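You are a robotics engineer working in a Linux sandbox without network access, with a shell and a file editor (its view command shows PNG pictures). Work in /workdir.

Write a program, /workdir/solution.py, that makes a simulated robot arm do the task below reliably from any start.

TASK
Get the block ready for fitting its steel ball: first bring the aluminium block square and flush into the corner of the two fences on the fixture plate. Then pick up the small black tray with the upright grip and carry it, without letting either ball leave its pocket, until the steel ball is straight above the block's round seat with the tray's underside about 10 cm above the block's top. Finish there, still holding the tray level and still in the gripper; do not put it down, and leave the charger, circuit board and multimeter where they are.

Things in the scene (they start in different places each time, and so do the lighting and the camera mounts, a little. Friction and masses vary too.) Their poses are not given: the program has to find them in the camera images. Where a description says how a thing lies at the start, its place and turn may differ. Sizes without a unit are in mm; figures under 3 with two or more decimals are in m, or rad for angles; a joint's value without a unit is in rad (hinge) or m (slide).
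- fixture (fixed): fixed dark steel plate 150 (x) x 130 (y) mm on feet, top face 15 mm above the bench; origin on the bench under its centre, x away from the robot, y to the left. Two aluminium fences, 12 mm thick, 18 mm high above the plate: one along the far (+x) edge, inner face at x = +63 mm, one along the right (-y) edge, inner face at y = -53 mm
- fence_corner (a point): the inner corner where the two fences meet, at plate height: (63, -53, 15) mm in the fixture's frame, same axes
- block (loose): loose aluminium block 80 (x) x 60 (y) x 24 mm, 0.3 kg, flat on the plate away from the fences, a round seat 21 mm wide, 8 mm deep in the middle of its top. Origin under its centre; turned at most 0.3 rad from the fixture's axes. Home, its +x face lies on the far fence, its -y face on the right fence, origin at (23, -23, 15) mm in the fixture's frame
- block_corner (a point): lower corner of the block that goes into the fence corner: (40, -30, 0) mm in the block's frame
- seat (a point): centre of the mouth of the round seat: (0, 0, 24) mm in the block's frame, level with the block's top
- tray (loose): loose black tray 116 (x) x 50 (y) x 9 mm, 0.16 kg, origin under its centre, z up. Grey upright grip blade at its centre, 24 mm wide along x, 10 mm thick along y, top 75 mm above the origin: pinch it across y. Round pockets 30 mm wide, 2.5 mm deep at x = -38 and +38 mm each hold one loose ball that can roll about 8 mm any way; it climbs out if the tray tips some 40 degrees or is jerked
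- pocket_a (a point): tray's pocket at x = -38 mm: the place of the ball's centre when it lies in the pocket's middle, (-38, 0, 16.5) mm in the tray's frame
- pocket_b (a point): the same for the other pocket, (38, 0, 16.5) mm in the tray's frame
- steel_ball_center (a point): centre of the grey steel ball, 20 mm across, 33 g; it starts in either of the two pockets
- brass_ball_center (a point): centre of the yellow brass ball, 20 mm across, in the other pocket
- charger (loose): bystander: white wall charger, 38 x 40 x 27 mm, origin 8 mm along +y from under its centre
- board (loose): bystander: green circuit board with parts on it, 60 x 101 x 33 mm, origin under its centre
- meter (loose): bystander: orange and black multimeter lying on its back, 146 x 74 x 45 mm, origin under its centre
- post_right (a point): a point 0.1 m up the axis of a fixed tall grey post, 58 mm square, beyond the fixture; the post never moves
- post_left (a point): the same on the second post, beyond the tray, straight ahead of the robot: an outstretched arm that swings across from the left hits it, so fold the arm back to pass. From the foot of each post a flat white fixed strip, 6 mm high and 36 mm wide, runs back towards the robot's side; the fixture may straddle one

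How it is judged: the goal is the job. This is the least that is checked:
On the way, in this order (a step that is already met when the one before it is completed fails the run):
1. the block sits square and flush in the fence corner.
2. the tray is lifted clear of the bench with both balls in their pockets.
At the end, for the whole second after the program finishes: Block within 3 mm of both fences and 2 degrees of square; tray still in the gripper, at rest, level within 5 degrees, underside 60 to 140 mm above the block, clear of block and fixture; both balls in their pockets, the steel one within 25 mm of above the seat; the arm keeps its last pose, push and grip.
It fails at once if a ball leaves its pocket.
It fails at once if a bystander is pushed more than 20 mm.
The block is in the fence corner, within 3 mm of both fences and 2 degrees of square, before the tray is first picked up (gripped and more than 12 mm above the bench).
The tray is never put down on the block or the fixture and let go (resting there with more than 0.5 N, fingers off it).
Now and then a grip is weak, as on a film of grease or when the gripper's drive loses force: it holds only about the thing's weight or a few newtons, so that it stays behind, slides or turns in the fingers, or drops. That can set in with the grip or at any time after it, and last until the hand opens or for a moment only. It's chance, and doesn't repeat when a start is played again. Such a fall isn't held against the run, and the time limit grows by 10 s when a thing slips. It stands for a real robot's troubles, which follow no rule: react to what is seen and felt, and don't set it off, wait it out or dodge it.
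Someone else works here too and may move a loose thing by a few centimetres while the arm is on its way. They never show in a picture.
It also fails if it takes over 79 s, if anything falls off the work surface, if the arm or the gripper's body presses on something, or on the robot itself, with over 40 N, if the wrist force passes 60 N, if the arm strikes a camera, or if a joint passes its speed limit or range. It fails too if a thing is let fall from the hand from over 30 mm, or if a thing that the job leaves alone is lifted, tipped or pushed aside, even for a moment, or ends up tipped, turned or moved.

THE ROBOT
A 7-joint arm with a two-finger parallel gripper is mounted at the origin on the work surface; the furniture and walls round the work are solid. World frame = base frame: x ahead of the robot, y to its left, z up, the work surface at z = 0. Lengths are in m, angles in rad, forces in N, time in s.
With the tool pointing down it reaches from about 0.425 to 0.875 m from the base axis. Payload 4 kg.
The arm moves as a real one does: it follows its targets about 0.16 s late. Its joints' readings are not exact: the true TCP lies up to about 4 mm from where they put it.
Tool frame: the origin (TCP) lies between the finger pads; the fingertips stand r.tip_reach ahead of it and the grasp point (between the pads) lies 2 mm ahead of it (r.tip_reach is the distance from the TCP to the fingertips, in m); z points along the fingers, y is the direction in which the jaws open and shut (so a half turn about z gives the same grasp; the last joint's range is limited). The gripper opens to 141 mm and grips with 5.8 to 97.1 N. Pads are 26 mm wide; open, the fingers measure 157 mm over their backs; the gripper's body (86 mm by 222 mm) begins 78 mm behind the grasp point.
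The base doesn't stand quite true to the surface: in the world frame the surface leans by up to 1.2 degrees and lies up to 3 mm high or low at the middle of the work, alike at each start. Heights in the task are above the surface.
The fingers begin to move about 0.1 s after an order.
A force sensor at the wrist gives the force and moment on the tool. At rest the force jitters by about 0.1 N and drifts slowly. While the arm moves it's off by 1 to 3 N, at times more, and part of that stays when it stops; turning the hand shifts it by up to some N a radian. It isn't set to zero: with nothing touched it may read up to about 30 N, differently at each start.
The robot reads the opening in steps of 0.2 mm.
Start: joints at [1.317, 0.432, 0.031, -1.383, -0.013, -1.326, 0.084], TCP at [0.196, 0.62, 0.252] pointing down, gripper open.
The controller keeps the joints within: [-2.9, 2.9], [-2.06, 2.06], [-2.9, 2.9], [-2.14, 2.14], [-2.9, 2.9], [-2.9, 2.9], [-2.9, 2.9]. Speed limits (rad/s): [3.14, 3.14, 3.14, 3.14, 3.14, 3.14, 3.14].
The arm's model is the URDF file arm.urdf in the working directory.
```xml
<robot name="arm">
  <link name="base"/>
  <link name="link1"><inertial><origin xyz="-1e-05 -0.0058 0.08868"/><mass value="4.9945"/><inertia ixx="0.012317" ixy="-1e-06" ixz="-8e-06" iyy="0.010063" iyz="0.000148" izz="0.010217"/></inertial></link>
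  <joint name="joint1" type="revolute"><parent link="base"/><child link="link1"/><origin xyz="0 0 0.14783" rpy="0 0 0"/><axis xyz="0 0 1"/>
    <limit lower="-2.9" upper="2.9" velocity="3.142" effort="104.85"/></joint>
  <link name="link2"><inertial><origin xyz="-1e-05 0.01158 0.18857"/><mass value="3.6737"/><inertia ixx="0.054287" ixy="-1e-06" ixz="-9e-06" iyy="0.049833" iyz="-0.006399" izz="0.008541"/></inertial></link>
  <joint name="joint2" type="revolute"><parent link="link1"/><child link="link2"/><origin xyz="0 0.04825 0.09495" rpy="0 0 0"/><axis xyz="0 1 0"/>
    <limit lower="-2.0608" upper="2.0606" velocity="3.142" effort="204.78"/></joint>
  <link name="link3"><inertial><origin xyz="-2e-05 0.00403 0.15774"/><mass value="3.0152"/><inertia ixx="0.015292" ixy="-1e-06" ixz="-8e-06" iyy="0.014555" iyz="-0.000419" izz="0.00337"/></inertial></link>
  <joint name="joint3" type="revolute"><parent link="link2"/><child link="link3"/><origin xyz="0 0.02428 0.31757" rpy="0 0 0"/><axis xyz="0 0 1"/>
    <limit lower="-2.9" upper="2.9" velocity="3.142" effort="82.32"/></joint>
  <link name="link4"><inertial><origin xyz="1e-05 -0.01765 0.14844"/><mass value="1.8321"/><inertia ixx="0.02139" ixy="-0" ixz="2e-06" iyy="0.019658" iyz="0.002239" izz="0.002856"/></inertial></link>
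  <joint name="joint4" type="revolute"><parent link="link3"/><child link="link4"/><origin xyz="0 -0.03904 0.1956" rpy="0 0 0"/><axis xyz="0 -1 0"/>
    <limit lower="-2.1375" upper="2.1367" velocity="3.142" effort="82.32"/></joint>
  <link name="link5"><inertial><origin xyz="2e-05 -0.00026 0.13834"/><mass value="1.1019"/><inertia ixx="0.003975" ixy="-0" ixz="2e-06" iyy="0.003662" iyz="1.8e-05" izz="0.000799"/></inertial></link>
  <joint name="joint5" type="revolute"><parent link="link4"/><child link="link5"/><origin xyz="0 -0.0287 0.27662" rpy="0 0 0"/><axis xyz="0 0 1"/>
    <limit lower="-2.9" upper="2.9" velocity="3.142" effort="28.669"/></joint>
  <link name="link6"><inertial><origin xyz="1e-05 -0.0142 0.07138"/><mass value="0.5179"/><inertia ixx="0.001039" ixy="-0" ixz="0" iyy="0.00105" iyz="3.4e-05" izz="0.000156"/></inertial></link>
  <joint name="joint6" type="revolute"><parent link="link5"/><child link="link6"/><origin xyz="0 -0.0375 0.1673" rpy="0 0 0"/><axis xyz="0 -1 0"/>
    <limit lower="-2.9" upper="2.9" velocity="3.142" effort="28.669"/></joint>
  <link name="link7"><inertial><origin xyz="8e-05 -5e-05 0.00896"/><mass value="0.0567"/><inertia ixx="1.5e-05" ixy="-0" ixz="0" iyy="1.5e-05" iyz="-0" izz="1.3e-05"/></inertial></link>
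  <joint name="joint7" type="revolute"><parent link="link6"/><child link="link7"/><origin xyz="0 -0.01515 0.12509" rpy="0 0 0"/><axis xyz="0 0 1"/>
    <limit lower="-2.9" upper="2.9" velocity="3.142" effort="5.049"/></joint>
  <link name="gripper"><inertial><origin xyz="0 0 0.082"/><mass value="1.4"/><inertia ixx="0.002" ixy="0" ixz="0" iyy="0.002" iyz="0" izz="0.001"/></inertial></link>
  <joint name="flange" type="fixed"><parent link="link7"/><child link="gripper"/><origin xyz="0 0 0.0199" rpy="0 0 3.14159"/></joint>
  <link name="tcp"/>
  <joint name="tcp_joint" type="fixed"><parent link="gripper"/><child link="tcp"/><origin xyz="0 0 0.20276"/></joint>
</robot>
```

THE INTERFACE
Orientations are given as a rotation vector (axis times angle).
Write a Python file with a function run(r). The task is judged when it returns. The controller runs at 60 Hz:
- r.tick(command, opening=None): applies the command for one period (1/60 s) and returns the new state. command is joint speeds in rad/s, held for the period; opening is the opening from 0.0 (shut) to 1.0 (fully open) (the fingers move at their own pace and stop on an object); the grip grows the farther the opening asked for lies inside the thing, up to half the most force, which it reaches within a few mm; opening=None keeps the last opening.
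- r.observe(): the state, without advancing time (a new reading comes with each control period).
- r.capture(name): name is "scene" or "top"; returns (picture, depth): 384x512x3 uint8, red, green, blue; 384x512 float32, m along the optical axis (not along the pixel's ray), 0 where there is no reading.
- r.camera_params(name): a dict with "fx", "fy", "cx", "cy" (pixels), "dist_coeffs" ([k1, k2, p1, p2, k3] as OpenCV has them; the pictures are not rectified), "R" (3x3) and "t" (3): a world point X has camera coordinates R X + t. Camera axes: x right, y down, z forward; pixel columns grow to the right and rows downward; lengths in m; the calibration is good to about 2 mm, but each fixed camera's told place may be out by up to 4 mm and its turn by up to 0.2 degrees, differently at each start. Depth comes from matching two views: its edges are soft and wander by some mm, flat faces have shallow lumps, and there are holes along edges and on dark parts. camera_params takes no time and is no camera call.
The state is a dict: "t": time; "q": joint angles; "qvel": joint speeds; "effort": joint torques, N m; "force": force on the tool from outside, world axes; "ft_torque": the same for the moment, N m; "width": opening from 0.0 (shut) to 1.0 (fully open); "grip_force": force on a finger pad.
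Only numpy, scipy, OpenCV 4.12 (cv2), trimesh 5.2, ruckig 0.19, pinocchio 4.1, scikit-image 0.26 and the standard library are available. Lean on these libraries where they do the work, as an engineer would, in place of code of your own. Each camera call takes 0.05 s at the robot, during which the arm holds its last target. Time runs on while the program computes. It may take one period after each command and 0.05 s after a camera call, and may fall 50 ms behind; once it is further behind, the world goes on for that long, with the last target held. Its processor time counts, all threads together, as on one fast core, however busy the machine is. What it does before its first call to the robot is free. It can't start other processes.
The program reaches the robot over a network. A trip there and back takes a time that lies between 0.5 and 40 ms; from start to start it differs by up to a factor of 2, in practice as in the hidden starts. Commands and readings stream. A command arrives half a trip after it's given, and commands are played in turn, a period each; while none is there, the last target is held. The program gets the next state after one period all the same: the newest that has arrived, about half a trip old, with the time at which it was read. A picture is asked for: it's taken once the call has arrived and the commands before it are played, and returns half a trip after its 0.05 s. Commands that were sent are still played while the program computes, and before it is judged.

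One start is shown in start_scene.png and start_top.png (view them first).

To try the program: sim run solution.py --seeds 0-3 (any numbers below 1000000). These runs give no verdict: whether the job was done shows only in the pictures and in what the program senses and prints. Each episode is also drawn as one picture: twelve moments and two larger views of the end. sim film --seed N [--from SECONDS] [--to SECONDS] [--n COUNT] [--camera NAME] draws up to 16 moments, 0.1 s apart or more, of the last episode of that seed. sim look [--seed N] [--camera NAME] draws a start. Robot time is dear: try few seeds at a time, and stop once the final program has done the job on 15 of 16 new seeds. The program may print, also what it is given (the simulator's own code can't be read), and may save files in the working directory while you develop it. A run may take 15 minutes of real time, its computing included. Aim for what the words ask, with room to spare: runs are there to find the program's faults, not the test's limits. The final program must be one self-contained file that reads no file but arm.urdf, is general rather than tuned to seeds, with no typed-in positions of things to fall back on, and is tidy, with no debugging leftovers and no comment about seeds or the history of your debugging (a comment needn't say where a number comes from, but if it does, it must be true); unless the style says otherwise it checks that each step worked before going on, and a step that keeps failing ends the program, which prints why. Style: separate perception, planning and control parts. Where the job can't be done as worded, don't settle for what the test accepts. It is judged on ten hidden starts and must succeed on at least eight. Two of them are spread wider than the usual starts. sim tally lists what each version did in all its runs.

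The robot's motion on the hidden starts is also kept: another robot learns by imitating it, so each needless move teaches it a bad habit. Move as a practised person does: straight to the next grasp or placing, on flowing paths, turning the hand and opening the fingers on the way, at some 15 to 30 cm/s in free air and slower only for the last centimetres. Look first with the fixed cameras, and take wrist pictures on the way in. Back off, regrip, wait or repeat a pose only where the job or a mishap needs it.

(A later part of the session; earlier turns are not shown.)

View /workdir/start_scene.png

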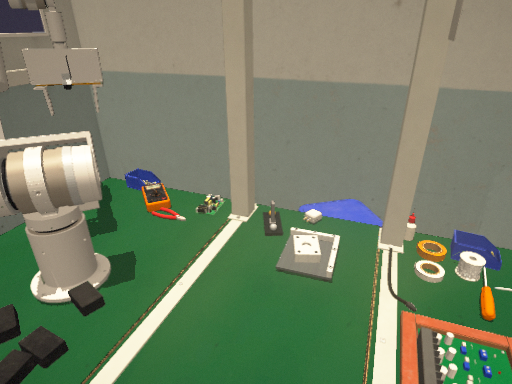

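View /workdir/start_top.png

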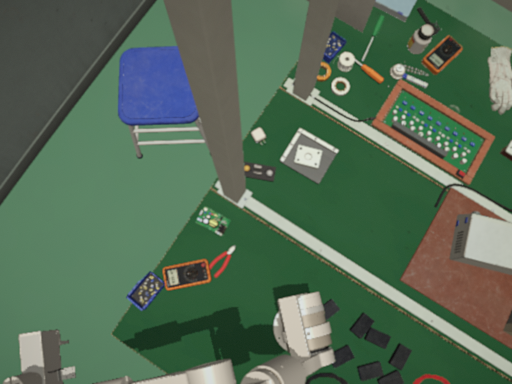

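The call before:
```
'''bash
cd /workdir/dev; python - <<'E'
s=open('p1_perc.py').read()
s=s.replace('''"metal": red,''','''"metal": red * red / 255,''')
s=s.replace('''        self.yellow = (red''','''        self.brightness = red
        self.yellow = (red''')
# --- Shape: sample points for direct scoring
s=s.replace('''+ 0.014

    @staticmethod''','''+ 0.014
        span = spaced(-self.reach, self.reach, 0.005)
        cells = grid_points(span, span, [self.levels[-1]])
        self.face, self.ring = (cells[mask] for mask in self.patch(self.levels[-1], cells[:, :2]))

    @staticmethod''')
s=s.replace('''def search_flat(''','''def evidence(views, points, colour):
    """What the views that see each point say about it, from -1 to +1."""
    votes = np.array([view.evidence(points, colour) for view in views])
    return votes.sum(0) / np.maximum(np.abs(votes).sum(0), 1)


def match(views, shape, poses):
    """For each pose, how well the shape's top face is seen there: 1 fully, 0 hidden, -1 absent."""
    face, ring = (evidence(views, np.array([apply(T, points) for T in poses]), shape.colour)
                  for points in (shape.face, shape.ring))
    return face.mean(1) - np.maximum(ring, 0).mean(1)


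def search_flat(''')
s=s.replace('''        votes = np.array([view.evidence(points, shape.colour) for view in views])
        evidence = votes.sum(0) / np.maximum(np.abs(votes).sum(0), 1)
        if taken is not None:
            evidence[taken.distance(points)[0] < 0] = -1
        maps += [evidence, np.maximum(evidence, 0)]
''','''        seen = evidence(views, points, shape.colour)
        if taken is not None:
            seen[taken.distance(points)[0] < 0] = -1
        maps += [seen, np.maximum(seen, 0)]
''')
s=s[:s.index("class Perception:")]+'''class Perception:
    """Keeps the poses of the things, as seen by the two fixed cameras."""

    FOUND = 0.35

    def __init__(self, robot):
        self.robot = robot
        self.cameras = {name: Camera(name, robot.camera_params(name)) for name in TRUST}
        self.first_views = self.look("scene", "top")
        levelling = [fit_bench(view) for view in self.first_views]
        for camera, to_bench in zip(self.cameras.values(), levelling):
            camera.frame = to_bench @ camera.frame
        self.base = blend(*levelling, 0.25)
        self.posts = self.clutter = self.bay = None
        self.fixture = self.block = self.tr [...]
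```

```text
7 tray [ 0.51 -0.12] 0.35 post [ 1.26 10.98] fx [ 0.48 -0.38] 0.29 -0.038 cpu 1.1  
      ['T6.4 r35 l0 len1.18', 'T2.5 r34 l16 len0.41', 'T1.1 r34 l16 len0.05', 'T2.4 r31 l16 len0.29', 'T2.4 r30 l16 len0.32'] [-2. -2.] 0.30
18 tray [ 0.34 -0.32] 0.05 post [15.81 30.25] fx [ 0.64 -0.39] 0.44 -0.038 cpu 13.1 FAIL take_tray keeps failing: no room for the hand beside the post, so the tray was slid clear 
      ['T6.8 r14 l17 len1.27', 'T2.8 r14 l0 len0.48', 'T0.7 r35 l0 len0.01', 'T1.6 r35 l0 len0.16', 'T0.7 r35 l0 len0.01', 'T1.6 r35 l0 len0.16', 'T0.7 r35 l0 len0.01', 'T1.6 r35 l0 len0.16', 'T0.7 r35 l0 len0.01', 'T1.6 r35 l0 len0.16', 'T0.7 r35 l0 len0.01'] [ 0. -0.] -0.00
23 tray [ 0.5  -0.14] 0.61 post [ 5.35 11.61] fx [ 0.59 -0.37] 0.29 -0.038 cpu 11.3 FAIL take_tray keeps failing: no room for the hand beside the post, so the tray was slid clear 
      ['T6.6 r23 l0 len1.23', 'T2.4 r23 l8 len0.38', 'T0.9 r20 l8 len0.03', 'T1.6 r19 l8 len0.15', 'T0.7 r19 l8 len0.01', 'T1.6 r19 l8 len0.15', 'T0.7 r19 l8 len0.01', 'T1.6 r19 l8 len0.15', 'T0.7 r19 l8 len0.01', 'T1.6 r19 l8 len0.15', 'T0.7 r19 l8 len0.01'] [0. 0.] 0.30
29 tray [ 0.35 -0.17] 1.13 post [19.55 -5.16] fx [ 0.64 -0.38] 0.72 -0.038 cpu 10.4 FAIL take_tray keeps failing: no room for the hand beside the post, so the tray was slid clear 
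      ['T6.7 r15 l17 len1.28', 'T3.0 r15 l0 len0.54', 'T0.7 r34 l0 len0.01', 'T1.6 r34 l0 len0.16', 'T0.6 r35 l0 len0.01', 'T1.7 r35 l0 len0.16', 'T0.6 r35 l0 len0.01', 'T1.8 r35 l0 len0.17', 'T0.6 r35 l0 len0.01', 'T1.8 r35 l0 len0.17', 'T0.6 r35 l0 len0.01'] [0. 0.] -0.00
39 tray [ 0.39 -0.26] 1.17 post [26.83  1.31] fx [ 0.62 -0.38] 0.41 -0.038 cpu 19.1 FAIL take_tray keeps failing: no room for the hand beside the post, so the tray was slid clear 
      ['T6.9 r17 l9 len1.28', 'T2.5 r17 l0 len0.40', 'T0.7 r35 l0 len0.01', 'T1.6 r35 l0 len0.16', 'T0.7 r35 l0 len0.01', 'T1.6 r35 l0 len0.16', 'T0.7 r35 l0 len0.01', 'T1.6 r35 l0 len0.16', 'T0.7 r35 l0 len0.01', 'T1.6 r35 l0 len0.16', 'T0.7 r35 l0 len0.01'] [ 0. -0.] 0.00
41 tray [ 0.53 -0.17] 0.46 post [ 3.27 16.5 ] fx [ 0.62 -0.39] 0.32 -0.038 cpu 14.2 FAIL take_tray keeps failing: no room for the hand beside the post, so the tray was slid clear 
      ['T6.8 r18 l9 len1.25', 'T2.5 r18 l0 len0.41', 'T0.9 r20 l0 len0.03', 'T1.6 r35 l0 len0.15', 'T0.7 r35 l0 len0.01', 'T1.6 r35 l0 len0.15', 'T0.7 r34 l0 len0.01', 'T1.6 r35 l0 len0.15', 'T0.7 r34 l0 len0.01', 'T1.6 r35 l0 len0.15', 'T0.7 r34 l0 len0.01'] [ 0. -2.] 0.00
44 tray [ 0.47 -0.15] -0.12 post [-0.86 14.62] fx [ 0.45 -0.3 ] 0.68 0.038 cpu 2.1  
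      ['T6.1 r35 l0 len1.11', 'T2.6 r35 l8 len0.38', 'T1.4 r35 l8 len0.07', 'T2.3 r22 l0 len0.27', 'T1.9 r23 l0 len0.22'] [ 6. -2.] -0.30
49 tray [ 0.53 -0.1 ] 0.03 post [-4.16  8.74] fx [ 0.43 -0.41] 0.75 0.038 cpu 1.8  
      ['T6.6 r35 l0 len1.24', 'T2.9 r33 l16 len0.50', 'T1.6 r24 l16 len0.09', 'T2.4 r24 l16 len0.30', 'T2.8 r19 l16 len0.39'] [-6. -2.] 0.60
fails 5 slid 8 50
7 tray [ 0.37 -0.15] 0.66 post [17.31  4.05] fx [ 0.63 -0.39] 0.75 0.038 cpu 11.5 FAIL take_tray keeps failing: no room for the hand beside the post, so the tray was slid clear 
      ['T6.9 r22 l17 len1.28', 'T3.0 r22 l8 len0.53', 'T1.0 r22 l8 len0.04', 'T1.6 r35 l8 len0.16', 'T0.7 r35 l8 len0.01', 'T1.6 r35 l8 len0.16', 'T0.7 r35 l8 len0.01', 'T1.6 r35 l8 len0.16', 'T0.7 r35 l8 len0.01', 'T1.6 r35 l8 len0.16', 'T0.7 r35 l8 len0.01'] [-2. -2.] -0.00
10 tray [ 0.43 -0.25] 0.72 post [19.39 14.59] fx [ 0.61 -0.37] 0.53 0.038 cpu 13.1 FAIL take_tray keeps failing: no room for the hand beside the post, so the tray was slid clear 
      ['T6.6 r27 l9 len1.24', 'T2.4 r27 l0 len0.36', 'T0.7 r35 l0 len0.01', 'T1.6 r35 l0 len0.15', 'T0.7 r35 l0 len0.01', 'T1.6 r35 l0 len0.15', 'T0.7 r35 l0 len0.01', 'T1.6 r35 l0 len0.15', 'T0.7 r35 l0 len0.01', 'T1.6 r35 l0 len0.15', 'T0.7 r35 l0 len0.01'] [0. 0.] 0.00
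11 tray [ 0.39 -0.32] 0.95 post [29.93 10.34] fx [ 0.63 -0.39] 0.70 -0.038 cpu 14.6 FAIL take_tray keeps failing: no room for the hand beside the post, so the tray was slid clear 
      ['T6.9 r19 l17 len1.28', 'T2.5 r19 l0 len0.41', 'T0.7 r35 l0 len0.01', 'T1.8 r35 l0 len0.17', 'T0.7 r35 l0 len0.01', 'T1.6 r35 l0 len0.15', 'T0.7 r35 l0 len0.01', 'T1.6 r35 l0 len0.15', 'T0.7 r35 l0 len0.01', 'T1.6 r35 l0 len0.15', 'T0.7 r35 l0 len0.01'] [-0.  0.] 0.00
13 tray [ 0.41 -0.31] 1.03 post [29.36  9.64] fx [ 0.61 -0.36] 0.32 -0.038 cpu 14.1 FAIL take_tray keeps failing: no room for the hand beside the post, so the tray was slid clear 
      ['T6.7 r26 l9 len1.24', 'T2.3 r26 l0 len0.34', 'T0.7 r35 l0 len0.01', 'T1.6 r35 l0 len0.15', 'T0.7 r35 l0 len0.01', 'T1.6 r35 l0 len0.15', 'T0.7 r35 l0 len0.01', 'T1.6 r35 l0 len0.15', 'T0.7 r35 l0 len0.01', 'T1.6 r35 l0 len0.15', 'T0.7 r35 l0 len0.01'] [0. 0.] -0.00
16 tray [ 0.48 -0.11] 0.33 post [3.25 9.83] fx [ 0.6 -0.4] 0.54 0.038 cpu 2.0  
      ['T6.8 r23 l9 len1.25', 'T2.7 r23 l16 len0.45', 'T1.0 r26 l16 len0.04', 'T2.4 r28 l16 len0.30', 'T3.0 r16 l16 len0.43'] [-2.  0.] 0.30
fails 4 slid 5 50
7 tray [ 0.51 -0.12] 0.93 post [6.9  8.23] fx [ 0.57 -0.36] 0.51 -0.038 cpu 11.2 FAIL take_tray keeps failing: no room for the hand beside the post, so the tray was slid clear 
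      ['T6.5 r34 l0 len1.22', 'T2.5 r33 l16 len0.39', 'T0.9 r28 l16 len0.03', 'T1.6 r35 l16 len0.15', 'T0.7 r35 l16 len0.01', 'T1.6 r35 l16 len0.15', 'T0.7 r35 l16 len0.01', 'T1.6 r35 l16 len0.15', 'T0.7 r35 l16 len0.01', 'T1.6 r35 l16 len0.15', 'T0.7 r35 l16 len0.01'] [-2.  0.] -0.00
8 tray [ 0.42 -0.27] 0.57 post [19.71 18.44] fx [ 0.61 -0.37] 0.47 -0.038 cpu 13.0 FAIL take_tray keeps failing: no room for the hand beside the post, so the tray was slid clear 
      ['T6.3 r23 l9 len1.23', 'T2.4 r23 l0 len0.36', 'T0.7 r35 l0 len0.01', 'T1.6 r35 l0 len0.15', 'T0.7 r35 l0 len0.01', 'T1.6 r35 l0 len0.15', 'T0.7 r35 l0 len0.01', 'T1.6 r35 l0 len0.15', 'T0.7 r35 l0 len0.01', 'T1.6 r35 l0 len0.15', 'T0.7 r35 l0 len0.01'] [-0. -0.] 0.00
12 tray [ 0.29 -0.22] 1.01 post [27.48 -4.86] fx [ 0.62 -0.37] 0.29 -0.038 cpu 11.0 FAIL take_tray keeps failing: no room for the hand beside the post, so the tray was slid clear 
      ['T6.7 r21 l9 len1.24', 'T2.8 r21 l8 len0.49', 'T0.7 r35 l8 len0.01', 'T1.6 r35 l8 len0.15', 'T0.7 r35 l8 len0.01', 'T1.6 r35 l8 len0.15', 'T0.7 r35 l8 len0.01', 'T1.6 r35 l8 len0.15', 'T0.7 r35 l8 len0.01', 'T1.6 r35 l8 len0.15', 'T0.7 r35 l8 len0.01'] [0. 0.] -0.00
17 tray [ 0.47 -0.24] 0.12 post [ 3.63 22.31] fx [ 0.64 -0.39] 0.64 0.038 cpu 0.2 FAIL no safe path to the block 
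      [] [0. 0.] -0.00
31 tray [ 0.54 -0.1 ] 0.56 post [-0.08 11.  ] fx [ 0.54 -0.39] 0.52 0.038 cpu 0.9  
      ['T6.5 r34 l0 len1.22', 'T2.6 r34 l16 len0.44', 'T1.6 r34 l16 len0.09', 'T2.4 r35 l16 len0.29', 'T2.6 r35 l16 len0.36'] [-8.  0.] 0.00
43 tray [ 0.39 -0.13] 0.32 post [11.92  8.63] fx [ 0.46 -0.36] 0.61 0.038 cpu 2.9  
      ['T6.5 r35 l0 len1.19', 'T2.5 r35 l16 len0.40', 'T1.2 r35 l16 len0.06', 'T2.6 r21 l0 len0.33', 'T2.5 r20 l0 len0.34'] [-4. -2.] 0.30
44 tray [ 0.44 -0.19] 0.75 post [14.89 10.56] fx [ 0.64 -0.39] 0.30 0.038 cpu 0.3 FAIL no safe path to the block 
      [] [-0.  0.] 0.00
49 tray [ 0.37 -0.15] 0.27 post [14.67 10.73] fx [ 0.61 -0.4 ] 0.30 0.038 cpu 12.9 FAIL take_tray keeps failing: no room for the hand beside the post, so the tray was slid clear 
      ['T6.6 r24 l17 len1.25', 'T2.8 r24 l8 len0.49', 'T0.9 r35 l8 len0.03', 'T1.7 r23 l0 len0.17', 'T0.7 r23 l0 len0.01', 'T1.6 r23 l0 len0.16', 'T0.7 r23 l0 len0.01', 'T1.6 r23 l0 len0.16', 'T0.7 r23 l0 len0.01', 'T1.6 r23 l0 len0.16', 'T0.7 r23 l0 len0.01'] [ 0. -2.] 0.00
fails 6 slid 6 50
```

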